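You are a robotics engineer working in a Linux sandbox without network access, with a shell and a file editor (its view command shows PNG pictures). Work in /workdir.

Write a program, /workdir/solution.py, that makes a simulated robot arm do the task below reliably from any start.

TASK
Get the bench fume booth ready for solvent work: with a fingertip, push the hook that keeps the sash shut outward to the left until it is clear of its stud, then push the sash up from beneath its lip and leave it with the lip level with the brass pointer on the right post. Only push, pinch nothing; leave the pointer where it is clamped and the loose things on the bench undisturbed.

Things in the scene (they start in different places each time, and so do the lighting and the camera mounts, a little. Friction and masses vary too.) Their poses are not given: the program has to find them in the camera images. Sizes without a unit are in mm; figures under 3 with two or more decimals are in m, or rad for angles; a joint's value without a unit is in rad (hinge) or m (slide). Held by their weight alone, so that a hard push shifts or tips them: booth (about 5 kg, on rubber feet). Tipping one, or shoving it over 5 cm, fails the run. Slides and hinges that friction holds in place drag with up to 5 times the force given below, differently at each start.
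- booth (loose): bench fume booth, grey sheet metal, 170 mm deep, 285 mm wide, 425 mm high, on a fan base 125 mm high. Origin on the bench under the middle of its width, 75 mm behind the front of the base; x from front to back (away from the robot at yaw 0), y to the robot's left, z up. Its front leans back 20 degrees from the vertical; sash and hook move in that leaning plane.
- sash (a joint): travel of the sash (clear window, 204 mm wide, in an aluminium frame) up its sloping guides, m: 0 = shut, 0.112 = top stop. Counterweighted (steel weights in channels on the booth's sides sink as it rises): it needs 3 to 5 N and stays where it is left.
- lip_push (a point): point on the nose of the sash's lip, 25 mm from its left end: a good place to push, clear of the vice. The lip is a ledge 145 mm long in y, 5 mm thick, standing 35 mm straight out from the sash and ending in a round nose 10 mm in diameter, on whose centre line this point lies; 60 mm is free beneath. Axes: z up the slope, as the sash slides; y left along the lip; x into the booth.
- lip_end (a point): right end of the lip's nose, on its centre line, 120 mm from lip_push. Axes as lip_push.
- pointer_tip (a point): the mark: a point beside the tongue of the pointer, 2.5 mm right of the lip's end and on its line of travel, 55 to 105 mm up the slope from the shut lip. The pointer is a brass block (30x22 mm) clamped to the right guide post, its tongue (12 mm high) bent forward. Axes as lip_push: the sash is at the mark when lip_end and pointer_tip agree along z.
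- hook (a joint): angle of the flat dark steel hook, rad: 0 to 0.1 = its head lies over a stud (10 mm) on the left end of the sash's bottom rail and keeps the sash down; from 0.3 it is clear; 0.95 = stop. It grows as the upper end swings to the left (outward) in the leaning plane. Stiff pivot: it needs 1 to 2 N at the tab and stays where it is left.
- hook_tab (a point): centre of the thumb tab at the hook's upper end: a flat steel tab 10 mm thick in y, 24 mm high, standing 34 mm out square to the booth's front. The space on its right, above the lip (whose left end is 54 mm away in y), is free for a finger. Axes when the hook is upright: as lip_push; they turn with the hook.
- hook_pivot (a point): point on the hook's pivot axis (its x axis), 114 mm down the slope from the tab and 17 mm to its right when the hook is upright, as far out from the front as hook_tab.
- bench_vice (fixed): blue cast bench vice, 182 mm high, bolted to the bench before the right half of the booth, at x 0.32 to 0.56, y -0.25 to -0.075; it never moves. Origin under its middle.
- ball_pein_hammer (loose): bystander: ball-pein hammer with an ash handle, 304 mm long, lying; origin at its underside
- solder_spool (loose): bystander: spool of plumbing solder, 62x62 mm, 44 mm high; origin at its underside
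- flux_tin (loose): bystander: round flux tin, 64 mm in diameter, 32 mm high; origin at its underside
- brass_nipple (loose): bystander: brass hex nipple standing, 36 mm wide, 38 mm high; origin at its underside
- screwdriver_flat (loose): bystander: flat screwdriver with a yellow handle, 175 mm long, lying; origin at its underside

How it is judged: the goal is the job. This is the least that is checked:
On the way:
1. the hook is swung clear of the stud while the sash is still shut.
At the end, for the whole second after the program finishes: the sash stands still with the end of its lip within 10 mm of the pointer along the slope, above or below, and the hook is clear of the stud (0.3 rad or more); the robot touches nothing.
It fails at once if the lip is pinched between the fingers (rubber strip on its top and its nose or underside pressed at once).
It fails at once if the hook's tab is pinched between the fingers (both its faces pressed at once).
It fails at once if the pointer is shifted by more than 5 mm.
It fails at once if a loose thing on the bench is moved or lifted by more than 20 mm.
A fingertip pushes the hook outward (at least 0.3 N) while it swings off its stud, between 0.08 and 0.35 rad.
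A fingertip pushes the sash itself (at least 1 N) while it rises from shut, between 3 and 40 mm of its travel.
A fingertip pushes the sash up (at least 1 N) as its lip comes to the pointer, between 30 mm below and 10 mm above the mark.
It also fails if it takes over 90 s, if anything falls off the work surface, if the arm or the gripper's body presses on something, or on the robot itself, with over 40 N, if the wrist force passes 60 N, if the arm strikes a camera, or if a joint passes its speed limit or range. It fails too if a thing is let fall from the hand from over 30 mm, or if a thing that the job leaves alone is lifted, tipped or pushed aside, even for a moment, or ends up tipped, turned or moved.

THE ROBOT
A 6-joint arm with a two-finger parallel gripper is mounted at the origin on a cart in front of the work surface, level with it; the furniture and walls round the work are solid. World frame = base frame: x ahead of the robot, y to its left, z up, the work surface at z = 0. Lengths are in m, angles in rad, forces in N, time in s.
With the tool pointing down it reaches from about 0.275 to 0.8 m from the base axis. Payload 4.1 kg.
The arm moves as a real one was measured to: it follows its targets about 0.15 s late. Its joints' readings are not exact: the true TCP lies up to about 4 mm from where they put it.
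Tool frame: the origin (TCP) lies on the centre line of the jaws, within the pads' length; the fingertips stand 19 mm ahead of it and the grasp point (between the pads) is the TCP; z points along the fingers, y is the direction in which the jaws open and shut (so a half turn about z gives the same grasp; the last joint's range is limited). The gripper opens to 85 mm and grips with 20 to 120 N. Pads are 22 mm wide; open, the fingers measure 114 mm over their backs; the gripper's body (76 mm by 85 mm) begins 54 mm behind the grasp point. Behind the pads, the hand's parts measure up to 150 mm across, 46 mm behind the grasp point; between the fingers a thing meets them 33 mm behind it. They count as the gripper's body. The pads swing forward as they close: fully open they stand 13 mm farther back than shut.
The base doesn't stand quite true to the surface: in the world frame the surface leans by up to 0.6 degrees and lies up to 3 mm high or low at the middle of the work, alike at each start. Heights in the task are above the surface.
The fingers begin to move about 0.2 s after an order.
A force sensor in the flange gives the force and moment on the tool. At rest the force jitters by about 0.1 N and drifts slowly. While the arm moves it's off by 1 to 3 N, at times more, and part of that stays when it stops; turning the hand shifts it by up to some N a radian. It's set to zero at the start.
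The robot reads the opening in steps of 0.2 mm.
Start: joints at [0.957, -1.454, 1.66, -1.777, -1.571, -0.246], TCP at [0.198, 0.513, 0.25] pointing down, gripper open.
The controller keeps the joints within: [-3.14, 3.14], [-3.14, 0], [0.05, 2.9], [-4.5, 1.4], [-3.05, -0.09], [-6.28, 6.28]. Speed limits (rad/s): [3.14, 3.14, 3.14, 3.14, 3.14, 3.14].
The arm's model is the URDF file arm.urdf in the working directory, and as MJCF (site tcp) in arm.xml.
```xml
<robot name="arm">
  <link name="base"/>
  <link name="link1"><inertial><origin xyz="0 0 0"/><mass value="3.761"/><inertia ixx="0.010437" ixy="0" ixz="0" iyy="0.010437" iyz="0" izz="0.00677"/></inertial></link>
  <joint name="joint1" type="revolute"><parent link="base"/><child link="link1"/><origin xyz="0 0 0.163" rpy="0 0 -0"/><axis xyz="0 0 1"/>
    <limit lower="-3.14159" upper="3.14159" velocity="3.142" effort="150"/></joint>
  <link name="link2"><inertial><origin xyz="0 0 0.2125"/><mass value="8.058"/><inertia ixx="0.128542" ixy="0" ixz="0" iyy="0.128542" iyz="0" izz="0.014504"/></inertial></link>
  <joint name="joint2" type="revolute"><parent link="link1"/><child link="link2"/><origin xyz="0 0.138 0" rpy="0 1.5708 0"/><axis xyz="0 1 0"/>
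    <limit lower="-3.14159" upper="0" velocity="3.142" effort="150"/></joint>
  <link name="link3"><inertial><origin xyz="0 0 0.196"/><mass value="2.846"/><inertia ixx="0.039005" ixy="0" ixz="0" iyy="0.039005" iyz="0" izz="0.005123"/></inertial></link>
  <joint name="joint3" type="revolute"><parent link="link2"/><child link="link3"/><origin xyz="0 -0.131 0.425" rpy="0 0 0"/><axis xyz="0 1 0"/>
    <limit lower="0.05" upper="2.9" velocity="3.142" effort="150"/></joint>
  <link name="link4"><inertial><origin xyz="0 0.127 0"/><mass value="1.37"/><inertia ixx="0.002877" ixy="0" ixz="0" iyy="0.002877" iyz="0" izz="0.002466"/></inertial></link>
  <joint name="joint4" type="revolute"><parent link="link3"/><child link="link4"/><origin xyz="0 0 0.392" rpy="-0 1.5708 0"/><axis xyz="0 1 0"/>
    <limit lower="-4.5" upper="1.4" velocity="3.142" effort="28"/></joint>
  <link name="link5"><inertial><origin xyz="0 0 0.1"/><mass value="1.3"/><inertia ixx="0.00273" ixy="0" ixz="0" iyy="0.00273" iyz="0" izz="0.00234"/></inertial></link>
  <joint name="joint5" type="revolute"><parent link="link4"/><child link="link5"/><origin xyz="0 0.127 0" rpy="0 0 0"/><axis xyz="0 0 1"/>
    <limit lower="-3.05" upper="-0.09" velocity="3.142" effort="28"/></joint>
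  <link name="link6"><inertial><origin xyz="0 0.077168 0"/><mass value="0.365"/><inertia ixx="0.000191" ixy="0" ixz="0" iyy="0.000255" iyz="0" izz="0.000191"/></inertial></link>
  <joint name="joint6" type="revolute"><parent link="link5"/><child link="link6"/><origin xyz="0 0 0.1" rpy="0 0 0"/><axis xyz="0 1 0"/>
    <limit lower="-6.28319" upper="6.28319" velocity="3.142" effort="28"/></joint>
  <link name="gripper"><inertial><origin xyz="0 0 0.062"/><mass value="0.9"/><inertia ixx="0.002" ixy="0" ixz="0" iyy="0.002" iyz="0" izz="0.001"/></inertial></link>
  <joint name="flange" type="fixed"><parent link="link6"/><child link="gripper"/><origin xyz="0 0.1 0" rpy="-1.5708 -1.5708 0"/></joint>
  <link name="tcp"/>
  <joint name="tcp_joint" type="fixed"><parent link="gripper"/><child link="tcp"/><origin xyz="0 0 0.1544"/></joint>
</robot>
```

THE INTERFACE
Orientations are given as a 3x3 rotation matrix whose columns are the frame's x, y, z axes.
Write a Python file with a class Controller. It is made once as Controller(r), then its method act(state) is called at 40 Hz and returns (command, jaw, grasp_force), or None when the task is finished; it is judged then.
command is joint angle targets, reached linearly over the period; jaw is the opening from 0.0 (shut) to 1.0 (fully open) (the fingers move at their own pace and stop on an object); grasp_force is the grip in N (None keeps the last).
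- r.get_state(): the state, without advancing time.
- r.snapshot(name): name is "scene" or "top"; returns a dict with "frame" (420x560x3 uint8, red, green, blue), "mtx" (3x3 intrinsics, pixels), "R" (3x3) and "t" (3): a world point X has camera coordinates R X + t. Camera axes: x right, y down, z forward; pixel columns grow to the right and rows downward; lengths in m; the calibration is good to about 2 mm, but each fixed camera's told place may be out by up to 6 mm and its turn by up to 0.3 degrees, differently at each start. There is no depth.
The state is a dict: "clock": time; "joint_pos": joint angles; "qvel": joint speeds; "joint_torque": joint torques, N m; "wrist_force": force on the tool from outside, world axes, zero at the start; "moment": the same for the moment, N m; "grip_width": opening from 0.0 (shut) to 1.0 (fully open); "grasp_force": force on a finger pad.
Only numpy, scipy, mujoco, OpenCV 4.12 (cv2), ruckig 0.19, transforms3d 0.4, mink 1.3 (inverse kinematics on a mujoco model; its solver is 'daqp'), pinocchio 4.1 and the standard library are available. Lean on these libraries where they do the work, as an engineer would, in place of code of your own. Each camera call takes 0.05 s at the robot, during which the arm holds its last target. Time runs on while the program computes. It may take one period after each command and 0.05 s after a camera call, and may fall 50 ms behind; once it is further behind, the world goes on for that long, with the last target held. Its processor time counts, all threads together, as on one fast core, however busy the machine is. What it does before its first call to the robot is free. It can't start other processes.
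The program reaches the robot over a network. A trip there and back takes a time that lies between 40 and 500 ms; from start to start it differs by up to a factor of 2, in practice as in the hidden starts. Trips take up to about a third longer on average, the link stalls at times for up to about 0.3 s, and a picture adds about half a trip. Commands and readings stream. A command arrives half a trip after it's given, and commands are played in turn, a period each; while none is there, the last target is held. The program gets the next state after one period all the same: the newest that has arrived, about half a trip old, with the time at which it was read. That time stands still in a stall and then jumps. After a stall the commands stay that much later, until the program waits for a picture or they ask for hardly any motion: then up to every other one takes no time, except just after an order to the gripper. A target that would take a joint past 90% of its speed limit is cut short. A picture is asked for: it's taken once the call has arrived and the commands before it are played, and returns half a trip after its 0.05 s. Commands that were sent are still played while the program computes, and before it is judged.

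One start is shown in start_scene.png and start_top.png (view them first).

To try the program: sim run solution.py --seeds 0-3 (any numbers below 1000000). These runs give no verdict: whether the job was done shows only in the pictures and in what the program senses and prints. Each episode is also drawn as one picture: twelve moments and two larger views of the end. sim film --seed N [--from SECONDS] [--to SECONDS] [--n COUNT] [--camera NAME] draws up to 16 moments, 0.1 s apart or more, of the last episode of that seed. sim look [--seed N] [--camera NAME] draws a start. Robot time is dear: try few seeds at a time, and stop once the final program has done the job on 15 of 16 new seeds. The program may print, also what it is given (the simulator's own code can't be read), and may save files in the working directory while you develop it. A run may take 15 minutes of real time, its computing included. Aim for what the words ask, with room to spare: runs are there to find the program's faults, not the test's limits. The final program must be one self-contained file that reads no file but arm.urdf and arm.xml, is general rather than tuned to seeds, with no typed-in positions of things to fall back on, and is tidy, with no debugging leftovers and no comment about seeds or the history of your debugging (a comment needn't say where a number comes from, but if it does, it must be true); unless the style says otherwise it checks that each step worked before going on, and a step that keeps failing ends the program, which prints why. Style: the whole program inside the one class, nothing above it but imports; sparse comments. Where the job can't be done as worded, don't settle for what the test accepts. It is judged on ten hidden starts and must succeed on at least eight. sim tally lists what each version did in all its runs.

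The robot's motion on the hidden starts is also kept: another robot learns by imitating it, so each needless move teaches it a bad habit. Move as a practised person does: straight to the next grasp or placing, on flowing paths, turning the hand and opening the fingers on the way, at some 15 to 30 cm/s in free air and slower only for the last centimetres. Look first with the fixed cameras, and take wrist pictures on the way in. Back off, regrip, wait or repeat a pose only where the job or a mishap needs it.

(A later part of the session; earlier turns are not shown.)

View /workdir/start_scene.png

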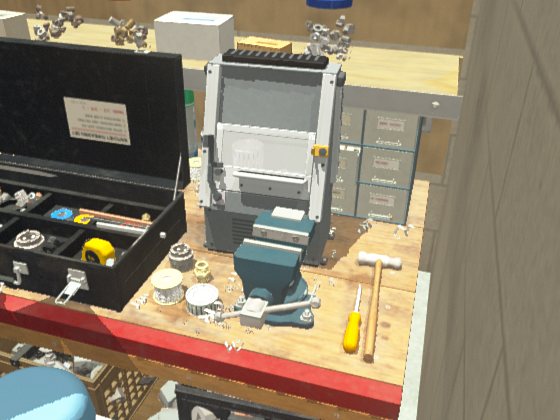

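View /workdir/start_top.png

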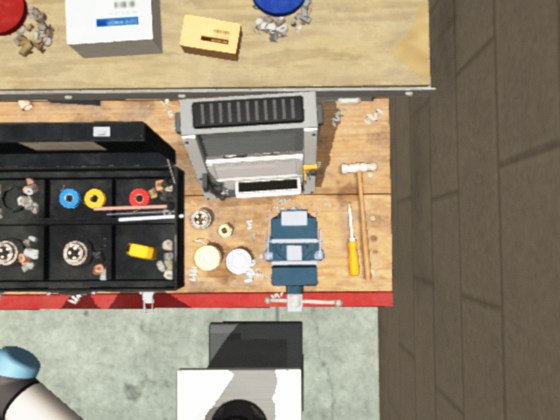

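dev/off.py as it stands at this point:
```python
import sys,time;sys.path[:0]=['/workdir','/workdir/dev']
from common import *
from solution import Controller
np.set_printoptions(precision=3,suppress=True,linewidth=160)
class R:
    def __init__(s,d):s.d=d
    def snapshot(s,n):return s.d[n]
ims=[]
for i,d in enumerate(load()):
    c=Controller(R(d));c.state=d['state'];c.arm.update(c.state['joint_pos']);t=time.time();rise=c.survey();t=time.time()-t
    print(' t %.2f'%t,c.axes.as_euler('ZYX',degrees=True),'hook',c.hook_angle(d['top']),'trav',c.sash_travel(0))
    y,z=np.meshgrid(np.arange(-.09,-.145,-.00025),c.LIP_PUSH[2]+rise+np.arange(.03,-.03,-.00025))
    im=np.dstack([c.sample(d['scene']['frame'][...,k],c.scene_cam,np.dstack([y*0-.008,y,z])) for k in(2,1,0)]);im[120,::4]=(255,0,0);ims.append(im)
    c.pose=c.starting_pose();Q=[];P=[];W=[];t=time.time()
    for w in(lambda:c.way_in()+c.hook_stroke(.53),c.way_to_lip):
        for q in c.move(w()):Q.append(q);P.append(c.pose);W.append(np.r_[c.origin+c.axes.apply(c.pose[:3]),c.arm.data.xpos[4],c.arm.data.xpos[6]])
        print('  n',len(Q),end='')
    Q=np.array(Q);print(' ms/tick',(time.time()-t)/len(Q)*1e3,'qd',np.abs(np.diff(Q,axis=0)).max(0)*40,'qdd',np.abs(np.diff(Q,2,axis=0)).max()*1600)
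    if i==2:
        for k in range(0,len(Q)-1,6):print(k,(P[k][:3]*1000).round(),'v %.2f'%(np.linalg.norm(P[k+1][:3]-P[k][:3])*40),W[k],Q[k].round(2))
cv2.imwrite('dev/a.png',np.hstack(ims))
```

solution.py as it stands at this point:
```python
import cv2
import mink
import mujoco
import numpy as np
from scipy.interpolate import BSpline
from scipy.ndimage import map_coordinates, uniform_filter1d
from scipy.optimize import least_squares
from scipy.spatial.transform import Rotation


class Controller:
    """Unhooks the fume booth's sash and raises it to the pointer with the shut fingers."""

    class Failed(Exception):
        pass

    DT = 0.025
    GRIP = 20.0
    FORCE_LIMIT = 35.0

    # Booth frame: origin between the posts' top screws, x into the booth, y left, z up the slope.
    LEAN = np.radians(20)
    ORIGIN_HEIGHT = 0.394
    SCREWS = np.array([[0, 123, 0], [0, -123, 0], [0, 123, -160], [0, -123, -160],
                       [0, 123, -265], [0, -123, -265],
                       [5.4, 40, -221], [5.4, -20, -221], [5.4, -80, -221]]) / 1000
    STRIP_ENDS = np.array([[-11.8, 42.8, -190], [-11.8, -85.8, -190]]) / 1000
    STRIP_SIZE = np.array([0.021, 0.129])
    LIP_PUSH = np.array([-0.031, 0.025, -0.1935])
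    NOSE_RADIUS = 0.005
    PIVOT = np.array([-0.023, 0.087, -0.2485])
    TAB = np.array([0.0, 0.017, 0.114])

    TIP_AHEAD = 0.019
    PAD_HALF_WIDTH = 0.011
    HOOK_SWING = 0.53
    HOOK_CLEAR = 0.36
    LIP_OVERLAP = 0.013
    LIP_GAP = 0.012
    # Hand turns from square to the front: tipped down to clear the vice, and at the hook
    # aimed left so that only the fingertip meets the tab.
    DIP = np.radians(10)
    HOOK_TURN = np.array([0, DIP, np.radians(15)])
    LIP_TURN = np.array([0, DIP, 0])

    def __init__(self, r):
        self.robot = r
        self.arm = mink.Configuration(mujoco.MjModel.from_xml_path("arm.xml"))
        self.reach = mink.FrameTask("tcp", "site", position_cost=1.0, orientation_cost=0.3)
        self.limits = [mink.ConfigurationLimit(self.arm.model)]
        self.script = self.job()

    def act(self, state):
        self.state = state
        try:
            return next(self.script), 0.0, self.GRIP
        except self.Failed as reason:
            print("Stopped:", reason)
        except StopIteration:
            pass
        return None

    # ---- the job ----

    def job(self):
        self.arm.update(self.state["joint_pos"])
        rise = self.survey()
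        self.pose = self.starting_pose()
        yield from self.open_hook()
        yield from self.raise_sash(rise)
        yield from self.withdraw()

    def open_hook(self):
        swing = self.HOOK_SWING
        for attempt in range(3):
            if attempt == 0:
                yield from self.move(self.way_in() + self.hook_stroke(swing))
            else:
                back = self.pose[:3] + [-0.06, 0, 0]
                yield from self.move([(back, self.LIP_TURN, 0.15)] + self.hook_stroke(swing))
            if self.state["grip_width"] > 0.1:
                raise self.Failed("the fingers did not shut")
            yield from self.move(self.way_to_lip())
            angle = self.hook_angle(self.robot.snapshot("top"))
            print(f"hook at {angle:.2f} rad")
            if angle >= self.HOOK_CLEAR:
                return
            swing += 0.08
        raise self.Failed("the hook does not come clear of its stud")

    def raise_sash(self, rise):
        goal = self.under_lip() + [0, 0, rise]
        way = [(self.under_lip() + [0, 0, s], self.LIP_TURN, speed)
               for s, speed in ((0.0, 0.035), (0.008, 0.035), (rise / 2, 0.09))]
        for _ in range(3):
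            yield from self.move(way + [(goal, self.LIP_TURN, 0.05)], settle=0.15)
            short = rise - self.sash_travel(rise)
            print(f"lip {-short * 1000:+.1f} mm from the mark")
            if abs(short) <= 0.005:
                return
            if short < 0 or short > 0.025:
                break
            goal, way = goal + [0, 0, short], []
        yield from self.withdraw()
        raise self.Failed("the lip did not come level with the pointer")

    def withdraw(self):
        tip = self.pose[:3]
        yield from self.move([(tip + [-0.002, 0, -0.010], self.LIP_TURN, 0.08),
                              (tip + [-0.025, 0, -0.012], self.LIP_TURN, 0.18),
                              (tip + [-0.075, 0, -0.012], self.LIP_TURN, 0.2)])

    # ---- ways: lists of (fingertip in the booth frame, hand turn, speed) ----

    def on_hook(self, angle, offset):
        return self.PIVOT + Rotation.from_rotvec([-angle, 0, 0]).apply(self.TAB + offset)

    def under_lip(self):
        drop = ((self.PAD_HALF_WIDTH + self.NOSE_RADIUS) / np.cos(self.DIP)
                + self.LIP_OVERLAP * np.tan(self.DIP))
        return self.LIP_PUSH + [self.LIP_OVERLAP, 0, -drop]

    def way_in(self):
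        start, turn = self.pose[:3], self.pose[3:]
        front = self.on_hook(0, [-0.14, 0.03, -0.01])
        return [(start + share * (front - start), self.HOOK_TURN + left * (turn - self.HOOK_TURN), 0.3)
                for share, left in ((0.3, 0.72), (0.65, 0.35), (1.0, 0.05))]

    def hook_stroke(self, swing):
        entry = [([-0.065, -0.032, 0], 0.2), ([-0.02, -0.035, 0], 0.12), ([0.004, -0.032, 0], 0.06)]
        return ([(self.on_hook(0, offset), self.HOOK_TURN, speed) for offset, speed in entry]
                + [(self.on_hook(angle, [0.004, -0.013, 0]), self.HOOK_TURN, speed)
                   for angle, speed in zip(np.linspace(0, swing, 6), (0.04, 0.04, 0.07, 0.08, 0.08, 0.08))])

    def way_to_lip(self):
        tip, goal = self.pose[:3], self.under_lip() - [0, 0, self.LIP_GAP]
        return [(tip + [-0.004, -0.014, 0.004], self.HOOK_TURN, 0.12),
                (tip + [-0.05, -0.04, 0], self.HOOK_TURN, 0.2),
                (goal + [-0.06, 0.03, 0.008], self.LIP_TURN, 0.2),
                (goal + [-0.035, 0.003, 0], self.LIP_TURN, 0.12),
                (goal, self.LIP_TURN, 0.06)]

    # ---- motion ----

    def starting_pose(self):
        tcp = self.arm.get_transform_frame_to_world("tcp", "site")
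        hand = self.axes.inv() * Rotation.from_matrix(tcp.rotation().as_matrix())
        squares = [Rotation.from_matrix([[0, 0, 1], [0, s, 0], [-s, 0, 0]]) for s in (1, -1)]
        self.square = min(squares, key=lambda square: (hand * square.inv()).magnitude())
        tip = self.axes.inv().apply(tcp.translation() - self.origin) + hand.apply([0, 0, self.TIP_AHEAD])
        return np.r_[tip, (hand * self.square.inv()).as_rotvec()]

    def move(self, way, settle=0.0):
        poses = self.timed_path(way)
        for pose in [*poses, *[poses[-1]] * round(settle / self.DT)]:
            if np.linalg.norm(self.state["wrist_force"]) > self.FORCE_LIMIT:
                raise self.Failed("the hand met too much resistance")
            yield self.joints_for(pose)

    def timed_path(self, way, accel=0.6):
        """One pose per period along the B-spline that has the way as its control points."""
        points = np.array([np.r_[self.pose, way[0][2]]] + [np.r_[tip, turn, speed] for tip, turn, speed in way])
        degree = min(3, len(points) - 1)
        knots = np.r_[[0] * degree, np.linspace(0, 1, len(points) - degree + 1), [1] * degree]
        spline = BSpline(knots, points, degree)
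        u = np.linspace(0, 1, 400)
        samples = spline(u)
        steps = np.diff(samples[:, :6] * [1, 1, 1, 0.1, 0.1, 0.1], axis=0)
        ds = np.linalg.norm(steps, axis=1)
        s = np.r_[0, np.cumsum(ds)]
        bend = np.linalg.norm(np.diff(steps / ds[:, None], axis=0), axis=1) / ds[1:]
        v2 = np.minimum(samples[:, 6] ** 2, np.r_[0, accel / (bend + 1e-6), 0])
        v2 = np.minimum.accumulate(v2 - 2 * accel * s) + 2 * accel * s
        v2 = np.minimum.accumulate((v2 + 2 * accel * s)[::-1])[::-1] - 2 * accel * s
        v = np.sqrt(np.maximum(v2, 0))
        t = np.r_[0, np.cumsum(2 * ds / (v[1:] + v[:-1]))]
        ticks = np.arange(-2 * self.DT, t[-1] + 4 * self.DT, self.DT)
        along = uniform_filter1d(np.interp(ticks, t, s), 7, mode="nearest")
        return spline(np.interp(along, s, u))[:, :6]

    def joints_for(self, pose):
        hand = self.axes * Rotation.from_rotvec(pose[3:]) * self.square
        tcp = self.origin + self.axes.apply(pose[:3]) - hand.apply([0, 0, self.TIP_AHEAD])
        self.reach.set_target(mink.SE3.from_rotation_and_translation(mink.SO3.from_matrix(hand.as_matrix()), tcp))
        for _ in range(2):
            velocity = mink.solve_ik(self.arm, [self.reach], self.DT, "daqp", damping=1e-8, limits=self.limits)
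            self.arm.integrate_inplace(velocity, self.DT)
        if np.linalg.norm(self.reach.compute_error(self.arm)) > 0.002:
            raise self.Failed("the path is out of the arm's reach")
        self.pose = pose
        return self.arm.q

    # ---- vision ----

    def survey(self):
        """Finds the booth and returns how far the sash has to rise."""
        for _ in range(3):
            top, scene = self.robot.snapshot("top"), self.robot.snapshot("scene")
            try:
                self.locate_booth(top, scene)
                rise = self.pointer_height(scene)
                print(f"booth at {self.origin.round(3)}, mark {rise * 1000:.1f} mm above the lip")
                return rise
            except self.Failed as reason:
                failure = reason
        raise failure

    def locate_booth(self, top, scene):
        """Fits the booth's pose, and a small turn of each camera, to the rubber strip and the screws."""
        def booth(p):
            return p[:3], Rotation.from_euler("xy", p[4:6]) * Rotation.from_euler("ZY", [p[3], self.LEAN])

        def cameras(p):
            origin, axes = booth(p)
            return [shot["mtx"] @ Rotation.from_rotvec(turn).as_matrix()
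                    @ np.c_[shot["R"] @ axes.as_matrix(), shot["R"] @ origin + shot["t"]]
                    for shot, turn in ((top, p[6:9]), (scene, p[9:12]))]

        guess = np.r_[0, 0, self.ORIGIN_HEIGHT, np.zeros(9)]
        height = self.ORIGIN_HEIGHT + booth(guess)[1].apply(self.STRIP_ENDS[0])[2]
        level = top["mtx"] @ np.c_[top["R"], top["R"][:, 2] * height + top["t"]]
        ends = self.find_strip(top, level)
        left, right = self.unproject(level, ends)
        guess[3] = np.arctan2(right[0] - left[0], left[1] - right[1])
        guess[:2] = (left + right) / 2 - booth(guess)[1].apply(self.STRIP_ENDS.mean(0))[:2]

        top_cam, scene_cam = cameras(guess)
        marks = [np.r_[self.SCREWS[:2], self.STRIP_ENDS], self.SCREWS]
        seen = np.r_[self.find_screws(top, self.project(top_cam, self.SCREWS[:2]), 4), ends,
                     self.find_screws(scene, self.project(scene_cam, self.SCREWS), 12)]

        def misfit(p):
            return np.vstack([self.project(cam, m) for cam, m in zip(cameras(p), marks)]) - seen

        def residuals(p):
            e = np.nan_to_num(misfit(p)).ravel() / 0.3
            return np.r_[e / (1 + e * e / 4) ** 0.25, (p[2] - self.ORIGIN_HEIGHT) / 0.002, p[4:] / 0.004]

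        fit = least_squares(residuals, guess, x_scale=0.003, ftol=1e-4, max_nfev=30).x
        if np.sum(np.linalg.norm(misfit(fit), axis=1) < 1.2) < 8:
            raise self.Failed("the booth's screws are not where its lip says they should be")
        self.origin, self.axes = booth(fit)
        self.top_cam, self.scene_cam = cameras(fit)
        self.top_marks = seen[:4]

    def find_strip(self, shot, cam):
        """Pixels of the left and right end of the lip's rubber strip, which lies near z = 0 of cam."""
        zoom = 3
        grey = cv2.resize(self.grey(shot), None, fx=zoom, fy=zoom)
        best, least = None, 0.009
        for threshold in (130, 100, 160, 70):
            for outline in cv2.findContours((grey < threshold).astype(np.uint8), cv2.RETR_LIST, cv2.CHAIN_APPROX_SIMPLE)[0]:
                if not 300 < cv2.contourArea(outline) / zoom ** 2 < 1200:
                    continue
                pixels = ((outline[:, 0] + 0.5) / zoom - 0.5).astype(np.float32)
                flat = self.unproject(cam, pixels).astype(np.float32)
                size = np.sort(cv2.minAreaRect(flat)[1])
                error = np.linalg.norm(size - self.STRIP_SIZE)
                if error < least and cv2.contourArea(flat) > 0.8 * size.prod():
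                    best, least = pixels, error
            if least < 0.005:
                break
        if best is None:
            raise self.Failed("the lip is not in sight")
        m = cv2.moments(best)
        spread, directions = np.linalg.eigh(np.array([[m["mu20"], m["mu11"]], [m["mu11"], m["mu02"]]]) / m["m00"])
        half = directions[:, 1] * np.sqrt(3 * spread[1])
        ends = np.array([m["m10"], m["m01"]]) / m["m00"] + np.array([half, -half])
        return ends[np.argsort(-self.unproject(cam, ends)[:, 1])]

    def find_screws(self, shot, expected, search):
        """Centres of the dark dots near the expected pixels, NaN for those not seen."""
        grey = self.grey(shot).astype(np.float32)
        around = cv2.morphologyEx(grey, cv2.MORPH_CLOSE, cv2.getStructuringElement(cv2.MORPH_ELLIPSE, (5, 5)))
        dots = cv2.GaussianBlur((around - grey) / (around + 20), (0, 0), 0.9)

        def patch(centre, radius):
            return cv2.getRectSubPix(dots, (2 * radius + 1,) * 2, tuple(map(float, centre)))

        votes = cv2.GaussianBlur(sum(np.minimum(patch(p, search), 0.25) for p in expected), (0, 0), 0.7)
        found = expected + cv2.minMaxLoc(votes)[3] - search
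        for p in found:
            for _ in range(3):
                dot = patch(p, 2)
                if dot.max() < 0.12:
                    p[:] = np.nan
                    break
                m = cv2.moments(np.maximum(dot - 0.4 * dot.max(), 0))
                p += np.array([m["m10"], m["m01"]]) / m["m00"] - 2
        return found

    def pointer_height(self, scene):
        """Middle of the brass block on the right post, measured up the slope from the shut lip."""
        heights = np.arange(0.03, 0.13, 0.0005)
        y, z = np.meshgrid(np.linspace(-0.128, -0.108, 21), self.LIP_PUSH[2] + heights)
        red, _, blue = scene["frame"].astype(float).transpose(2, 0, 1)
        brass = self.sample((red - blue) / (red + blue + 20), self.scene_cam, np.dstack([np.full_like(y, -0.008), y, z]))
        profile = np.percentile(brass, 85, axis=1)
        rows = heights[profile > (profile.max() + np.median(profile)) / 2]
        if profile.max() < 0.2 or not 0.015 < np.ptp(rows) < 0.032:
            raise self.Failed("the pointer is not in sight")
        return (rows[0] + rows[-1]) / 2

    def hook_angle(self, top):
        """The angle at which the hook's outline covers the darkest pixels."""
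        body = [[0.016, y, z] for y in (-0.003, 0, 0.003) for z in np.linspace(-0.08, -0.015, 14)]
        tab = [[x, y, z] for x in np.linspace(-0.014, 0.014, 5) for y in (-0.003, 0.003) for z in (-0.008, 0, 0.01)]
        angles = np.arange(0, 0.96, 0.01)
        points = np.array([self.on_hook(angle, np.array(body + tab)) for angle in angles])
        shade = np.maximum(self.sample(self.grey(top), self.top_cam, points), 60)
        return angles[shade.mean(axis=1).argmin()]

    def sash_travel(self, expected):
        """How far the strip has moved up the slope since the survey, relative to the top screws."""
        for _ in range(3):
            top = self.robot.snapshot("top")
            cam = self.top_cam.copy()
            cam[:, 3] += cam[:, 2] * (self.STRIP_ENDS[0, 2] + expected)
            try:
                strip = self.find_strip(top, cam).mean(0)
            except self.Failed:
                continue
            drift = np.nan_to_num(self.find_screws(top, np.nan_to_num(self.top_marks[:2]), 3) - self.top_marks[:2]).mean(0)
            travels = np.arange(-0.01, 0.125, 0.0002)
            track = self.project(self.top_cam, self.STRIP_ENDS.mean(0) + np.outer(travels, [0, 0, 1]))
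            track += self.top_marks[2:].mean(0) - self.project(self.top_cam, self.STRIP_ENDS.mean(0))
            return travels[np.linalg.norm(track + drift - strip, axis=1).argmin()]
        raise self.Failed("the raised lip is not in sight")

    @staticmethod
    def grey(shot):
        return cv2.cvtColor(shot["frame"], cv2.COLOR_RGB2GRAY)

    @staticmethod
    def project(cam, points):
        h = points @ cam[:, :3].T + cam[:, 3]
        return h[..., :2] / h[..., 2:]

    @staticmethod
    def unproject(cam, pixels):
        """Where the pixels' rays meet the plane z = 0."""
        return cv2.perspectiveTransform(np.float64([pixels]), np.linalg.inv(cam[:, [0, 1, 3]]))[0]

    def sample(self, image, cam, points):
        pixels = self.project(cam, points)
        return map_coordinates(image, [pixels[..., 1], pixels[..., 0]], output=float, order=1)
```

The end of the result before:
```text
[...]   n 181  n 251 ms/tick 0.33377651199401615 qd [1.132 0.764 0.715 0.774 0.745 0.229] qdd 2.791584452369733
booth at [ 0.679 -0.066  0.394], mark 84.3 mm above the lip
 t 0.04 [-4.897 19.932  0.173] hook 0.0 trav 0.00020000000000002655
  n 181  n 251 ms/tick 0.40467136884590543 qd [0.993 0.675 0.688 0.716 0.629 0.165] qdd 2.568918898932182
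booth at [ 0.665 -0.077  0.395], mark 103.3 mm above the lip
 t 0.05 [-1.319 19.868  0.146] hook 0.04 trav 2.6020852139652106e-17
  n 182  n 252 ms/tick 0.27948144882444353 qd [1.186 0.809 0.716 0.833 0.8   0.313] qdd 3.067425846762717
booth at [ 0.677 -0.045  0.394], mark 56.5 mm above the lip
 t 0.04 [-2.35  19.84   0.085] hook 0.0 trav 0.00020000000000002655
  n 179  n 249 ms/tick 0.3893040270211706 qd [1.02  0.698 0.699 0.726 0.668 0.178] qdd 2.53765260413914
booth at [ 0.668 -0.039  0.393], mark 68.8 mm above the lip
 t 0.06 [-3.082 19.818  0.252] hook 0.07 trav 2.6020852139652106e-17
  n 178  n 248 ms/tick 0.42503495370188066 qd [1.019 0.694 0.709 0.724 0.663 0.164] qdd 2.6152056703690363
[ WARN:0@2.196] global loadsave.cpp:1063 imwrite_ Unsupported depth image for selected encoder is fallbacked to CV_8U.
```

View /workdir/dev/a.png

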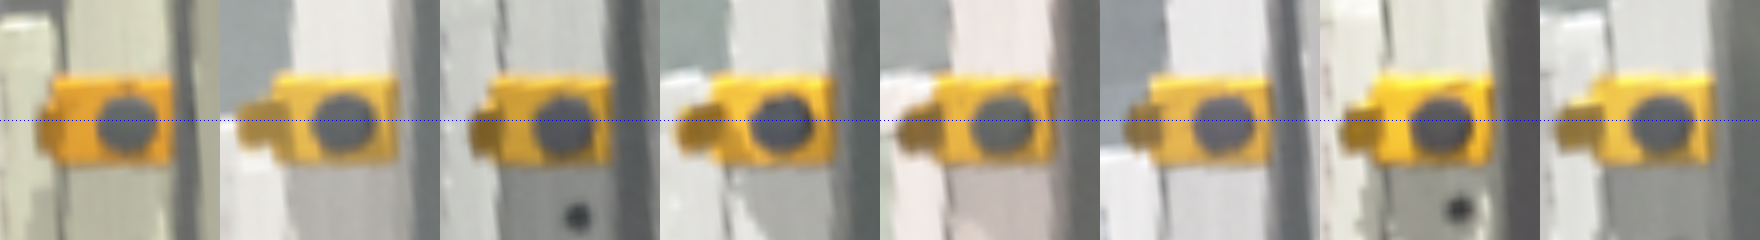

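```bash
cd /workdir; python - <<'E'
s=open('solution.py').read()
a=s.index("        front = self.on_hook(0, [-0.14");b=s.index("    def hook_stroke")
s=s[:a]+'''        front = self.on_hook(0, [-0.105, 0.02, -0.005])
        # Bowed away from the robot, so that the wrist keeps off the base axis.
        return [(start + [ahead, across, ahead] * (front - start),
                 self.HOOK_TURN + unturned * (turn - self.HOOK_TURN), 0.3)
                for ahead, across, unturned in ((0.45, 0.22, 0.75), (0.88, 0.6, 0.38), (1.0, 1.0, 0.06))]

'''+s[b:]
open('solution.py','w').write(s)
E
python dev/off.py 2>&1| sed -n 7,32p
cat > dev/tail.py <<'E'


import pickle, time
Base = Controller
class Rec:
    def __init__(s, r): s.r = r; s.shots = []; s.n = 0
    def snapshot(s, n):
        d = s.r.snapshot(n); s.shots.append((n, s.n, d)); return d
    def get_state(s): return s.r.get_state()
class Controller(Base):
    def __init__(s, r):
        s.rec = Rec(r); Base.__init__(s, s.rec); s.log = []
    def act(s, st):
        out = Base.act(s, st); s.rec.n += 1
        s.log.append((st, getattr(s, 'pose', None)))
        if out is None:
            s.rec.snapshot('scene'); s.rec.snapshot('top')
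            name = '/workdir/dev/log_%d.pkl' % (time.time() * 1000 % 1e9)
            pickle.dump(dict(log=s.log, shots=s.rec.shots, origin=s.origin, axes=s.axes.as_matrix()), open(name, 'wb')); print(name)
        return out
E
cat solution.py dev/tail.py > dev/logged.py; sim run dev/logged.py --seeds 0 --film; ls pics
```

```text
  n 183  n 253 ms/tick 0.34526402771237336 qd [0.877 0.616 0.411 0.657 0.609 0.172] qdd 2.6890988306027097
booth at [ 0.648 -0.086  0.394], mark 58.8 mm above the lip
 t 0.04 [ 1.084 19.945  0.093] hook 0.02 trav 2.6020852139652106e-17
  n 182  n 252 ms/tick 0.49669118154616587 qd [1.089 0.75  0.498 0.823 0.791 0.359] qdd 3.786070669729469
0 [-357.  607. -303.] v 0.02 [0.198 0.513 0.231 0.244 0.358 0.505 0.198 0.513 0.505] [ 0.96 -1.45  1.66 -1.78 -1.57 -0.25]
6 [-353.  603. -301.] v 0.06 [0.202 0.509 0.233 0.245 0.352 0.505 0.2   0.507 0.506] [ 0.95 -1.46  1.67 -1.79 -1.57 -0.25]
12 [-345.  594. -295.] v 0.14 [0.212 0.501 0.235 0.247 0.338 0.505 0.206 0.495 0.509] [ 0.92 -1.49  1.7  -1.81 -1.58 -0.25]
18 [-328.  576. -283.] v 0.24 [0.233 0.482 0.241 0.25  0.309 0.505 0.217 0.467 0.513] [ 0.87 -1.54  1.75 -1.86 -1.58 -0.26]
24 [-304.  548. -266.] v 0.29 [0.262 0.455 0.249 0.253 0.269 0.504 0.231 0.428 0.519] [ 0.8  -1.6   1.82 -1.93 -1.58 -0.28]
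30 [-279.  517. -248.] v 0.29 [0.292 0.425 0.257 0.253 0.225 0.501 0.245 0.385 0.523] [ 0.71 -1.67  1.89 -2.02 -1.57 -0.31]
36 [-256.  484. -231.] v 0.29 [0.32  0.392 0.265 0.25  0.183 0.496 0.256 0.342 0.526] [ 0.61 -1.74  1.96 -2.1  -1.55 -0.34]
42 [-233.  450. -215.] v 0.29 [0.347 0.359 0.272 0.245 0.142 0.489 0.265 0.298 0.526] [ 0.5  -1.81  2.03 -2.18 -1.52 -0.37]
48 [-213.  414. -200.] v 0.29 [0.372 0.323 0.279 0.236 0.102 0.48  0.272 0.254 0.524] [ 0.38 -1.87  2.1  -2.25 -1.47 -0.41]
54 [-194.  377. -187.] v 0.29 [0.395 0.286 0.285 0.224 0.065 0.469 0.276 0.21  0.519] [ 0.25 -1.93  2.16 -2.33 -1.41 -0.45]
60 [-178.  338. -175.] v 0.29 [0.415 0.248 0.29  0.209 0.031 0.458 0.278 0.166 0.513] [ 0.11 -1.98  2.23 -2.39 -1.33 -0.48]
66 [-164.  298. -165.] v 0.29 [ 0.432  0.208  0.295  0.192 -0.001  0.445  0.278  0.123  0.504] [-0.04 -2.03  2.28 -2.45 -1.23 -0.52]
72 [-152.  257. -157.] v 0.29 [ 0.447  0.167  0.299  0.173 -0.028  0.433  0.276  0.081  0.494] [-0.2  -2.07  2.34 -2.5  -1.12 -0.56]
78 [-142.  215. -150.] v 0.29 [ 0.46   0.126  0.302  0.155 -0.051  0.419  0.273  0.039  0.482] [-0.36 -2.09  2.38 -2.53 -1.   -0.6 ]
84 [-132.  173. -145.] v 0.28 [ 0.471  0.084  0.303  0.14  -0.072  0.406  0.27   0.     0.469] [-0.52 -2.1   2.42 -2.57 -0.89 -0.63]
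90 [-122.  133. -141.] v 0.27 [ 0.483  0.044  0.303  0.132 -0.091  0.392  0.271 -0.037  0.455] [-0.65 -2.07  2.45 -2.62 -0.79 -0.65]
96 [-106.   99. -137.] v 0.22 [ 0.5    0.011  0.301  0.137 -0.111  0.378  0.279 -0.067  0.442] [-0.72 -2.    2.45 -2.71 -0.73 -0.63]
102 [ -85.   79. -135.] v 0.18 [ 0.521 -0.009  0.296  0.154 -0.129  0.365  0.295 -0.085  0.43 ] [-0.73 -1.89  2.43 -2.83 -0.71 -0.59]
108 [ -61.   71. -135.] v 0.15 [ 0.544 -0.017  0.288  0.18  -0.142  0.352  0.317 -0.092  0.421] [-0.7  -1.79  2.4  -2.94 -0.73 -0.54]
114 [ -41.   70. -135.] v 0.11 [ 0.562 -0.017  0.282  0.201 -0.149  0.344  0.335 -0.092  0.414] [-0.66 -1.71  2.37 -3.02 -0.76 -0.5 ]
120 [ -27.   72. -134.] v 0.08 [ 0.575 -0.015  0.277  0.217 -0.151  0.337  0.348 -0.09   0.41 ] [-0.63 -1.66  2.35 -3.07 -0.78 -0.47]
126 [ -20.   79. -135.] v 0.06 [ 0.582 -0.008  0.274  0.227 -0.149  0.334  0.355 -0.083  0.407] [-0.61 -1.64  2.34 -3.1  -0.8  -0.44]
seed 0: ran (13.82 s)
  peaks (forces smoothed over 0.04 s; joint_speed as a share of its limit): {'wrist_N': 5.53, 'joint_speed': 0.28}
  printed:
    booth at [ 0.67  -0.085  0.394], mark 94.5 mm above the lip
    hook at 0.51 rad
    lip -1.7 mm from the mark
    /workdir/dev/log_217756595.pkl
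seed 0 drawn, picture: /workdir/pics/film_9_0.png
1 run
film_9_0.png
look_1.png
```

View /workdir/pics/film_9_0.png

```bash
cd /workdir; cat > dev/ana.py <<'E'
import sys,pickle,numpy as np,cv2,mujoco
np.set_printoptions(precision=1,suppress=True,linewidth=160)
m=mujoco.MjModel.from_xml_path('/workdir/arm.xml');d=mujoco.MjData(m)
def tips(L):
    o=[]
    for st,p in L['log']:
        d.qpos[:]=st['joint_pos'];mujoco.mj_kinematics(m,d);t=d.site_xpos[0]+d.site_xmat[0].reshape(3,3)[:,2]*.019
        o.append(np.r_[st['clock'],L['axes'].T@(t-L['origin'])*1e3,L['axes'].T@st['wrist_force'],p[:3]*1e3,st['grip_width'],st['grasp_force']])
    return np.array(o)
def sheet(L):
    return np.hstack([cv2.resize((s['frame'][80:260,150:350] if n=='top' else s['frame'][70:250,160:360])[...,::-1],None,fx=3,fy=3,interpolation=cv2.INTER_CUBIC) for n,k,s in L['shots'][2:] ][:3])
if __name__=='__main__':
    L=pickle.load(open(sys.argv[1],'rb'));T=tips(L)
    print([(n,k) for n,k,s in L['shots']])
    for k in range(0,len(T),4):print(k,'%.2f'%T[k,0],T[k,1:4],T[k,4:7],T[k,7:])
    cv2.imwrite('/workdir/dev/a.png',sheet(L))
E
python dev/ana.py dev/log_217756595.pkl
```

View /workdir/dev/a.png

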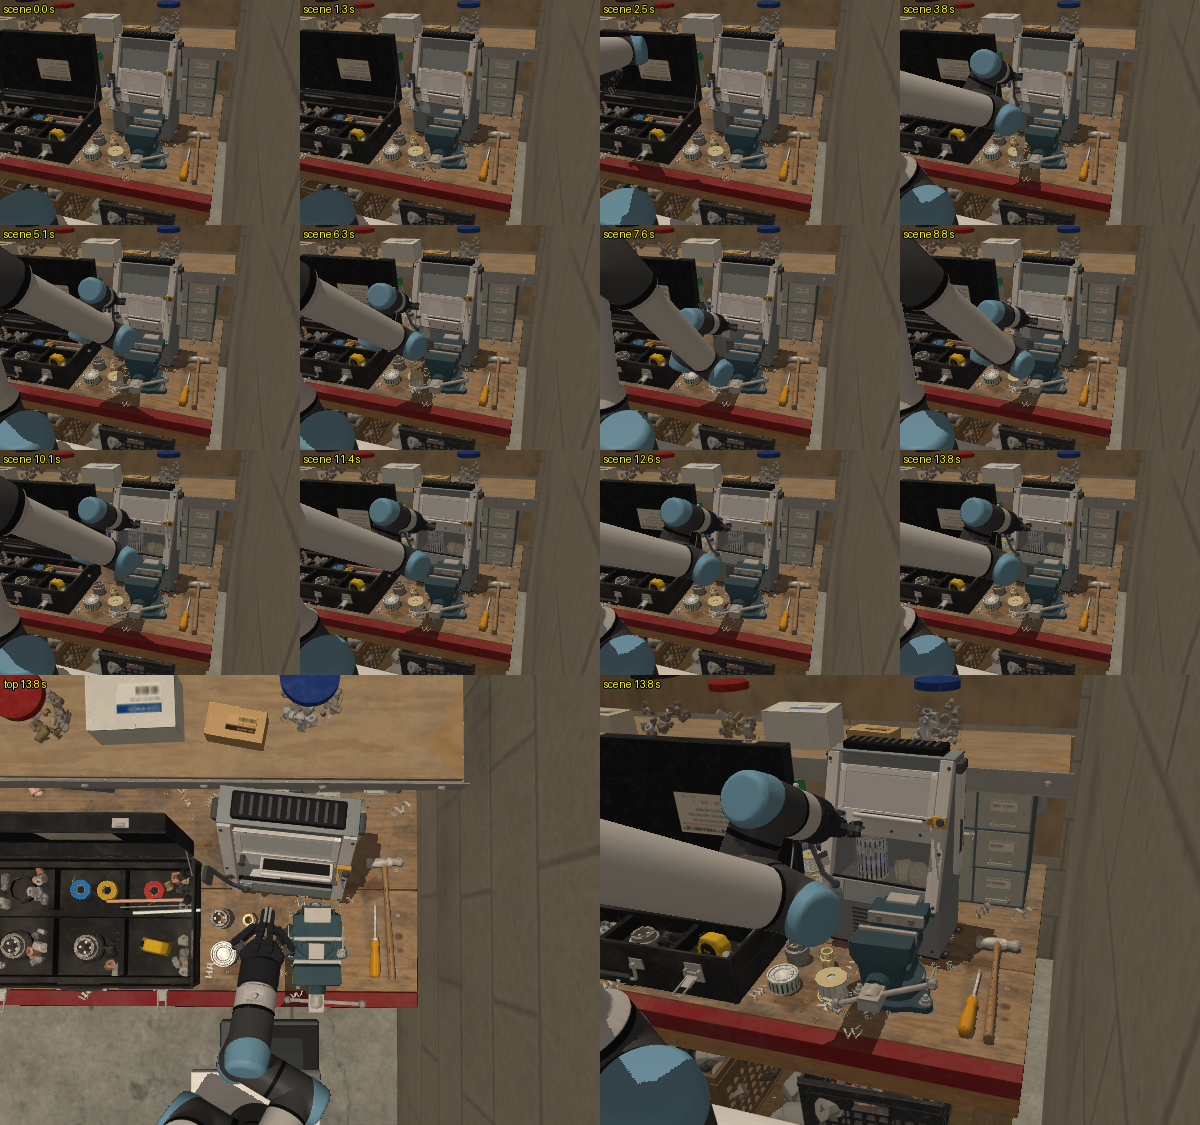

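```text
[('top', 0), ('scene', 0), ('top', 253), ('top', 348), ('scene', 387), ('top', 387)]
0 0.00 [-441.8  546.7 -337.4] [0. 0. 0.] [-441.6  546.6 -337.3    1.     0. ]
4 0.90 [-441.8  546.7 -337.4] [-0.  -0.   0.2] [-439.2  545.  -335.7    1.     0. ]
8 1.00 [-441.8  546.7 -337.4] [ 0.1 -0.1 -0.1] [-434.6  541.9 -332.8    1.     0. ]
12 1.08 [-441.8  546.7 -337.4] [ 0.1 -0.1 -0. ] [-427.2  536.9 -328.1    1.     0. ]
16 1.19 [-441.6  546.5 -337.2] [-0.2  0.3 -0. ] [-414.6  528.3 -320.2    1.     0. ]
20 1.27 [-440.3  545.7 -336.5] [-0.8  0.1  0.3] [-397.7  516.3 -309.5    1.     0. ]
24 1.38 [-436.9  543.4 -334.4] [-0.4  1.2 -1.8] [-377.7  501.7 -297.     0.9    0. ]
28 1.48 [-431.1  539.6 -330.7] [-1.1  0.9 -0.9] [-357.   485.7 -283.9    0.7    0. ]
32 1.60 [-418.1  530.9 -322.5] [-0.5  2.4 -0.7] [-336.5  469.  -271.     0.5    0. ]
36 1.68 [-409.   524.5 -316.7] [-0.9  0.1 -0.4] [-316.5  451.8 -258.4    0.3    0. ]
40 1.79 [-392.6  513.  -306.4] [-1.2  1.4 -1.5] [-297.   433.8 -246.1    0.1    0. ]
44 1.88 [-375.5  500.4 -295.6] [0.8 0.2 0. ] [-278.   415.1 -234.1    0.     0. ]
48 2.00 [-352.   482.2 -280.8] [-0.   0.2  0.6] [-259.7  395.6 -222.5    0.     0. ]
52 2.10 [-331.7  465.5 -268.1] [-0.4 -0.   1.8] [-242.1  375.1 -211.5    0.     0. ]
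56 2.17 [-316.8  452.5 -258.6] [-0.9  0.1  0.8] [-225.4  353.8 -200.9    0.     0. ]
60 2.29 [-294.1  431.5 -244.3] [1.  0.7 2.4] [-209.7  331.5 -191.     0.     0. ]
64 2.38 [-276.7  414.3 -233.4] [ 0.5 -0.7  0.8] [-195.   308.2 -181.7    0.     0. ]
68 2.50 [-255.5  391.3 -220.1] [ 0.6 -0.4  1.7] [-181.5  284.1 -173.2    0.     0. ]
72 2.57 [-243.8  377.6 -212.7] [ 1.1 -0.8  3.6] [-169.1  259.1 -165.5    0.     0. ]
76 2.66 [-228.3  358.2 -203. ] [ 0.9 -0.5  3. ] [-158.1  233.3 -158.6    0.     0. ]
80 2.80 [-206.   326.5 -189. ] [ 3.  -1.4  2.2] [-148.2  206.9 -152.8    0.     0. ]
84 2.87 [-196.3  311.  -182.8] [ 1.2 -2.5  4.3] [-139.4  180.2 -147.9    0.     0. ]
88 3.00 [-178.3  278.6 -171.6] [ 0.5 -4.2  4.5] [-131.   153.6 -144.     0.     0. ]
92 3.08 [-168.2  257.7 -165.2] [ 1.5 -0.   5.6] [-121.7  128.2 -140.7    0.     0. ]
96 3.19 [-156.3  229.7 -157.9] [ 0.8 -3.3  5.3] [-110.3  105.4 -137.9    0.     0. ]
100 3.28 [-147.3  205.5 -152.6] [ 1.8 -3.   4.7] [ -96.7   87.8 -136.1    0.     0. ]
104 3.39 [-137.6  176.7 -147.4] [-0.8 -3.8  5. ] [ -81.2   76.8 -135.     0.     0. ]
108 3.50 [-128.   148.3 -143.2] [ 1.8 -2.6  4.6] [ -65.    71.5 -134.6    0.     0. ]
112 3.57 [-121.6  131.7 -141. ] [ 0.2 -5.7  5.4] [ -50.6   70.1 -134.5    0.     0. ]
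116 3.70 [-106.2  102.7 -137.4] [ 0.1 -5.2  5.8] [ -38.7   70.2 -134.5    0.     0. ]
120 3.79 [ -93.7   88.  -135.9] [-0.1 -5.8  5.8] [ -29.3   71.5 -134.5    0.     0. ]
124 3.90 [ -77.2   76.9 -134.8] [ 0.8 -5.5  4.5] [ -22.7   74.9 -134.5    0.     0. ]
128 3.99 [ -63.3   72.4 -134.5] [-0.8 -3.7  6.5] [ -19.9   80.1 -134.5    0.     0. ]
132 4.10 [ -48.5   70.5 -134.4] [ 0.7 -5.5  5.7] [ -19.1   85.1 -134.6    0.     0. ]
136 4.17 [ -39.8   70.5 -134.4] [ 0.4 -5.4  5.6] [ -19.    89.6 -134.7    0.     0. ]
140 4.30 [ -28.5   72.6 -134.5] [ 1.2 -5.   5.3] [ -19.    93.8 -134.9    0.     0. ]
144 4.40 [ -22.9   76.4 -134.6] [-0.2 -4.7  5.1] [ -19.    98.  -135.2    0.     0. ]
148 4.50 [ -20.3   81.2 -134.6] [ 0.7 -5.   5.8] [ -19.   102.2 -135.7    0.     0. ]
152 4.58 [ -19.5   84.8 -134.6] [ 0.7 -4.5  4.9] [ -19.   106.9 -136.4    0.     0. ]
156 4.69 [ -19.1   90.1 -134.7] [-0.  -5.1  5.9] [ -19.   112.5 -137.5    0.     0. ]
160 4.80 [ -19.    94.7 -135. ] [ 0.2 -4.8  4.9] [ -19.   119.  -139.2    0.     0. ]
164 4.89 [ -19.    98.6 -135.3] [ 0.5 -4.4  5.5] [ -19.   126.1 -141.6    0.     0. ]
168 4.98 [ -19.   102.4 -135.8] [ 0.2 -8.5  5.8] [ -19.   133.4 -144.6   -0.     1.6]
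172 5.07 [ -18.9  106.2 -136.5] [ 0.2 -9.1  4.3] [ -19.   140.5 -148.    -0.     1.7]
176 5.20 [ -18.8  113.7 -138.3] [ -0.7 -10.    2.4] [ -19.   146.  -151.    -0.     1.8]
180 5.30 [ -18.8  120.2 -140.3] [ 0.8 -8.8  2.7] [ -19.   147.9 -152.1   -0.     1.8]
184 5.40 [ -18.8  127.3 -142.8] [-0.1 -9.   2.1] [ -19.   147.9 -152.1   -0.     1.8]
188 5.50 [ -18.8  134.4 -145.8] [  0.1 -10.    3. ] [ -19.8  145.8 -151.6   -0.     1.8]
192 5.60 [ -18.8  140.9 -149. ] [-0.3 -8.8  4. ] [ -23.6  139.6 -150.5   -0.     1.7]
196 5.69 [ -18.8  145.  -151. ] [ 0.5 -9.6  4.4] [ -31.9  130.8 -150.6   -0.     1.7]
200 5.79 [ -18.9  146.8 -152. ] [ 0.9 -9.2  4.5] [ -42.6  121.4 -152.9   -0.     1.6]
204 5.90 [ -19.4  146.3 -151.9] [ 0.7 -5.   6.1] [ -54.   111.1 -158.    -0.     0.1]
208 5.99 [ -21.3  143.3 -151.3] [ 1.2 -2.8  5.9] [ -63.6   99.5 -166.9    0.     0. ]
212 6.10 [ -26.5  136.6 -150.7] [ 1.  -2.9  6.1] [ -69.8   86.9 -178.8    0.     0. ]
216 6.18 [ -33.4  129.7 -151.2] [ 0.6 -4.6  6.5] [ -72.3   73.9 -191.9    0.     0. ]
220 6.30 [ -45.5  118.6 -154.5] [-0.6 -5.3  5.8] [ -71.2   60.7 -204.4    0.     0. ]
224 6.40 [ -55.9  107.9 -160.5] [ 0.1 -4.5  5.4] [ -66.3   48.  -214.     0.     0. ]
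228 6.50 [ -64.2   96.2 -170.1] [-1.2 -5.3  4.9] [ -57.5   37.9 -219.7    0.     0. ]
232 6.59 [ -69.    84.8 -181. ] [-0.  -5.2  5.2] [ -46.9   31.6 -222.4    0.     0. ]
236 6.69 [ -70.9   71.9 -193.6] [ 2.4 -3.8  7. ] [ -37.1   28.2 -223.5    0.     0. ]
240 6.80 [ -68.9   58.  -206. ] [-0.4 -4.5  4.5] [ -28.6   26.3 -223.9    0.     0. ]
244 6.90 [ -63.2   46.3 -214.3] [-1.4 -5.2  7.7] [ -21.9   25.4 -224.     0.     0. ]
248 6.99 [ -55.2   38.  -219.1] [ 0.8 -5.   5.4] [ -18.5   25.  -224.     0.     0. ]
252 7.10 [ -44.7   31.6 -222.1] [ 0.1 -4.   6.2] [ -18.   25. -224.    0.    0.]
256 7.72 [ -18.1   25.  -224.1] [ 1.4 -3.7  5.7] [ -18.    25.  -223.3    0.     0. ]
260 7.82 [ -18.   25. -224.] [ 1.3 -3.6  5.6] [ -18.    25.  -220.7    0.     0. ]
264 7.90 [ -18.   25. -224.] [ 1.2 -3.7  5.5] [ -18.    25.  -217.2    0.     0. ]
268 8.02 [ -18.   25. -224.] [ 1.3 -4.   5.9] [ -18.    25.  -213.6    0.     0. ]
272 8.12 [ -18.    25.  -223.5] [ 1.  -3.8  5.6] [ -18.   25. -210.    0.    0.]
276 8.22 [ -18.    25.  -221.6] [-0.1 -4.4  5.6] [ -18.    25.  -206.2    0.     0. ]
280 8.32 [ -18.    25.  -218.6] [ 0.1 -4.8  5.8] [ -18.    25.  -202.2    0.     0. ]
284 8.42 [ -18.    25.  -215.3] [-0.1 -4.8  5.4] [ -18.    25.  -197.7    0.     0. ]
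288 8.52 [ -18.    25.  -211.9] [ 0.5 -4.6  5.2] [ -18.    25.  -192.7    0.     0. ]
292 8.61 [ -17.9   25.  -209.1] [ 0.8 -5.6  0.7] [ -18.    25.  -187.1    0.     1.9]
296 8.72 [ -17.9   25.  -205.4] [ 0.4 -5.1  1.9] [ -18.   25. -181.    0.    2.]
300 8.82 [ -17.9   25.  -201.3] [-0.4 -4.1  0.2] [ -18.    25.  -174.4    0.     2.1]
304 8.89 [ -17.9   25.  -197.9] [-0.7 -5.   0.9] [ -18.    25.  -167.5    0.     2.1]
308 9.02 [ -17.9   25.  -191.5] [-1.6 -5.3  0.8] [ -18.    25.  -160.4    0.     2.2]
312 9.09 [ -17.9   25.  -187.3] [-1.9 -5.3  1.2] [ -18.    25.  -153.4    0.     2.2]
316 9.22 [ -17.9   25.  -179.5] [-1.9 -5.8  0.4] [ -18.    25.  -146.5    0.     2.3]
320 9.32 [ -17.9   25.  -172.9] [-1.7 -4.5  1. ] [ -18.    25.  -139.8    0.     2.3]
324 9.40 [ -17.9   25.  -167.1] [-3.1 -5.5  1. ] [ -18.    25.  -133.5    0.     2.3]
328 9.45 [ -17.9   25.  -163.6] [-2.4 -5.   1.5] [ -18.    25.  -127.5    0.     2.4]
332 9.62 [ -17.9   25.  -151.9] [-1.5 -5.2  1.8] [ -18.    25.  -122.    -0.     2.4]
336 9.71 [ -17.9   25.  -145.7] [-2.7 -5.4  0.6] [ -18.    25.  -118.4   -0.     2.3]
340 9.79 [ -17.9   25.  -140.5] [-3.3 -4.8  1. ] [ -18.    25.  -117.5   -0.     2.4]
344 9.92 [ -17.9   24.9 -132.8] [-3.1 -5.   1.7] [ -18.    25.  -117.5   -0.     2.4]
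348 10.02 [ -17.9   24.9 -127. ] [-3.8 -4.8  0.1] [ -18.    25.  -117.6   -0.     2.3]
352 10.56 [ -18.   25. -118.] [-3.1 -5.3  1.8] [ -18.4   25.  -118.9   -0.     2.1]
356 10.64 [ -18.   25. -118.] [-2.9 -5.5  1.6] [ -22.5   25.  -123.1   -0.     2.1]
360 10.77 [ -18.   25. -118.] [-2.9 -5.1  2. ] [ -32.1   25.  -126.4   -0.     2.1]
364 10.84 [ -18.   25. -118.] [-2.7 -5.2  1.9] [ -45.3   25.  -128.2   -0.     2.1]
368 10.96 [ -18.1   24.9 -118.3] [ 0.  -5.3  4.3] [ -61.2   25.  -129.1    0.     0.6]
372 11.07 [ -19.9   25.  -120.5] [ 1.6 -4.7  5.3] [ -76.7   25.  -129.4    0.     0. ]
376 11.16 [ -25.1   25.  -123.7] [ 1.  -4.   4.1] [ -87.3   25.  -129.5    0.     0. ]
380 11.26 [ -35.    24.9 -126.4] [ 0.5 -5.7  5.6] [ -92.1   25.  -129.5    0.     0. ]
384 11.35 [ -47.2   24.9 -127.9] [ 0.3 -4.5  5.5] [ -93.    25.  -129.5    0.     0. ]
```

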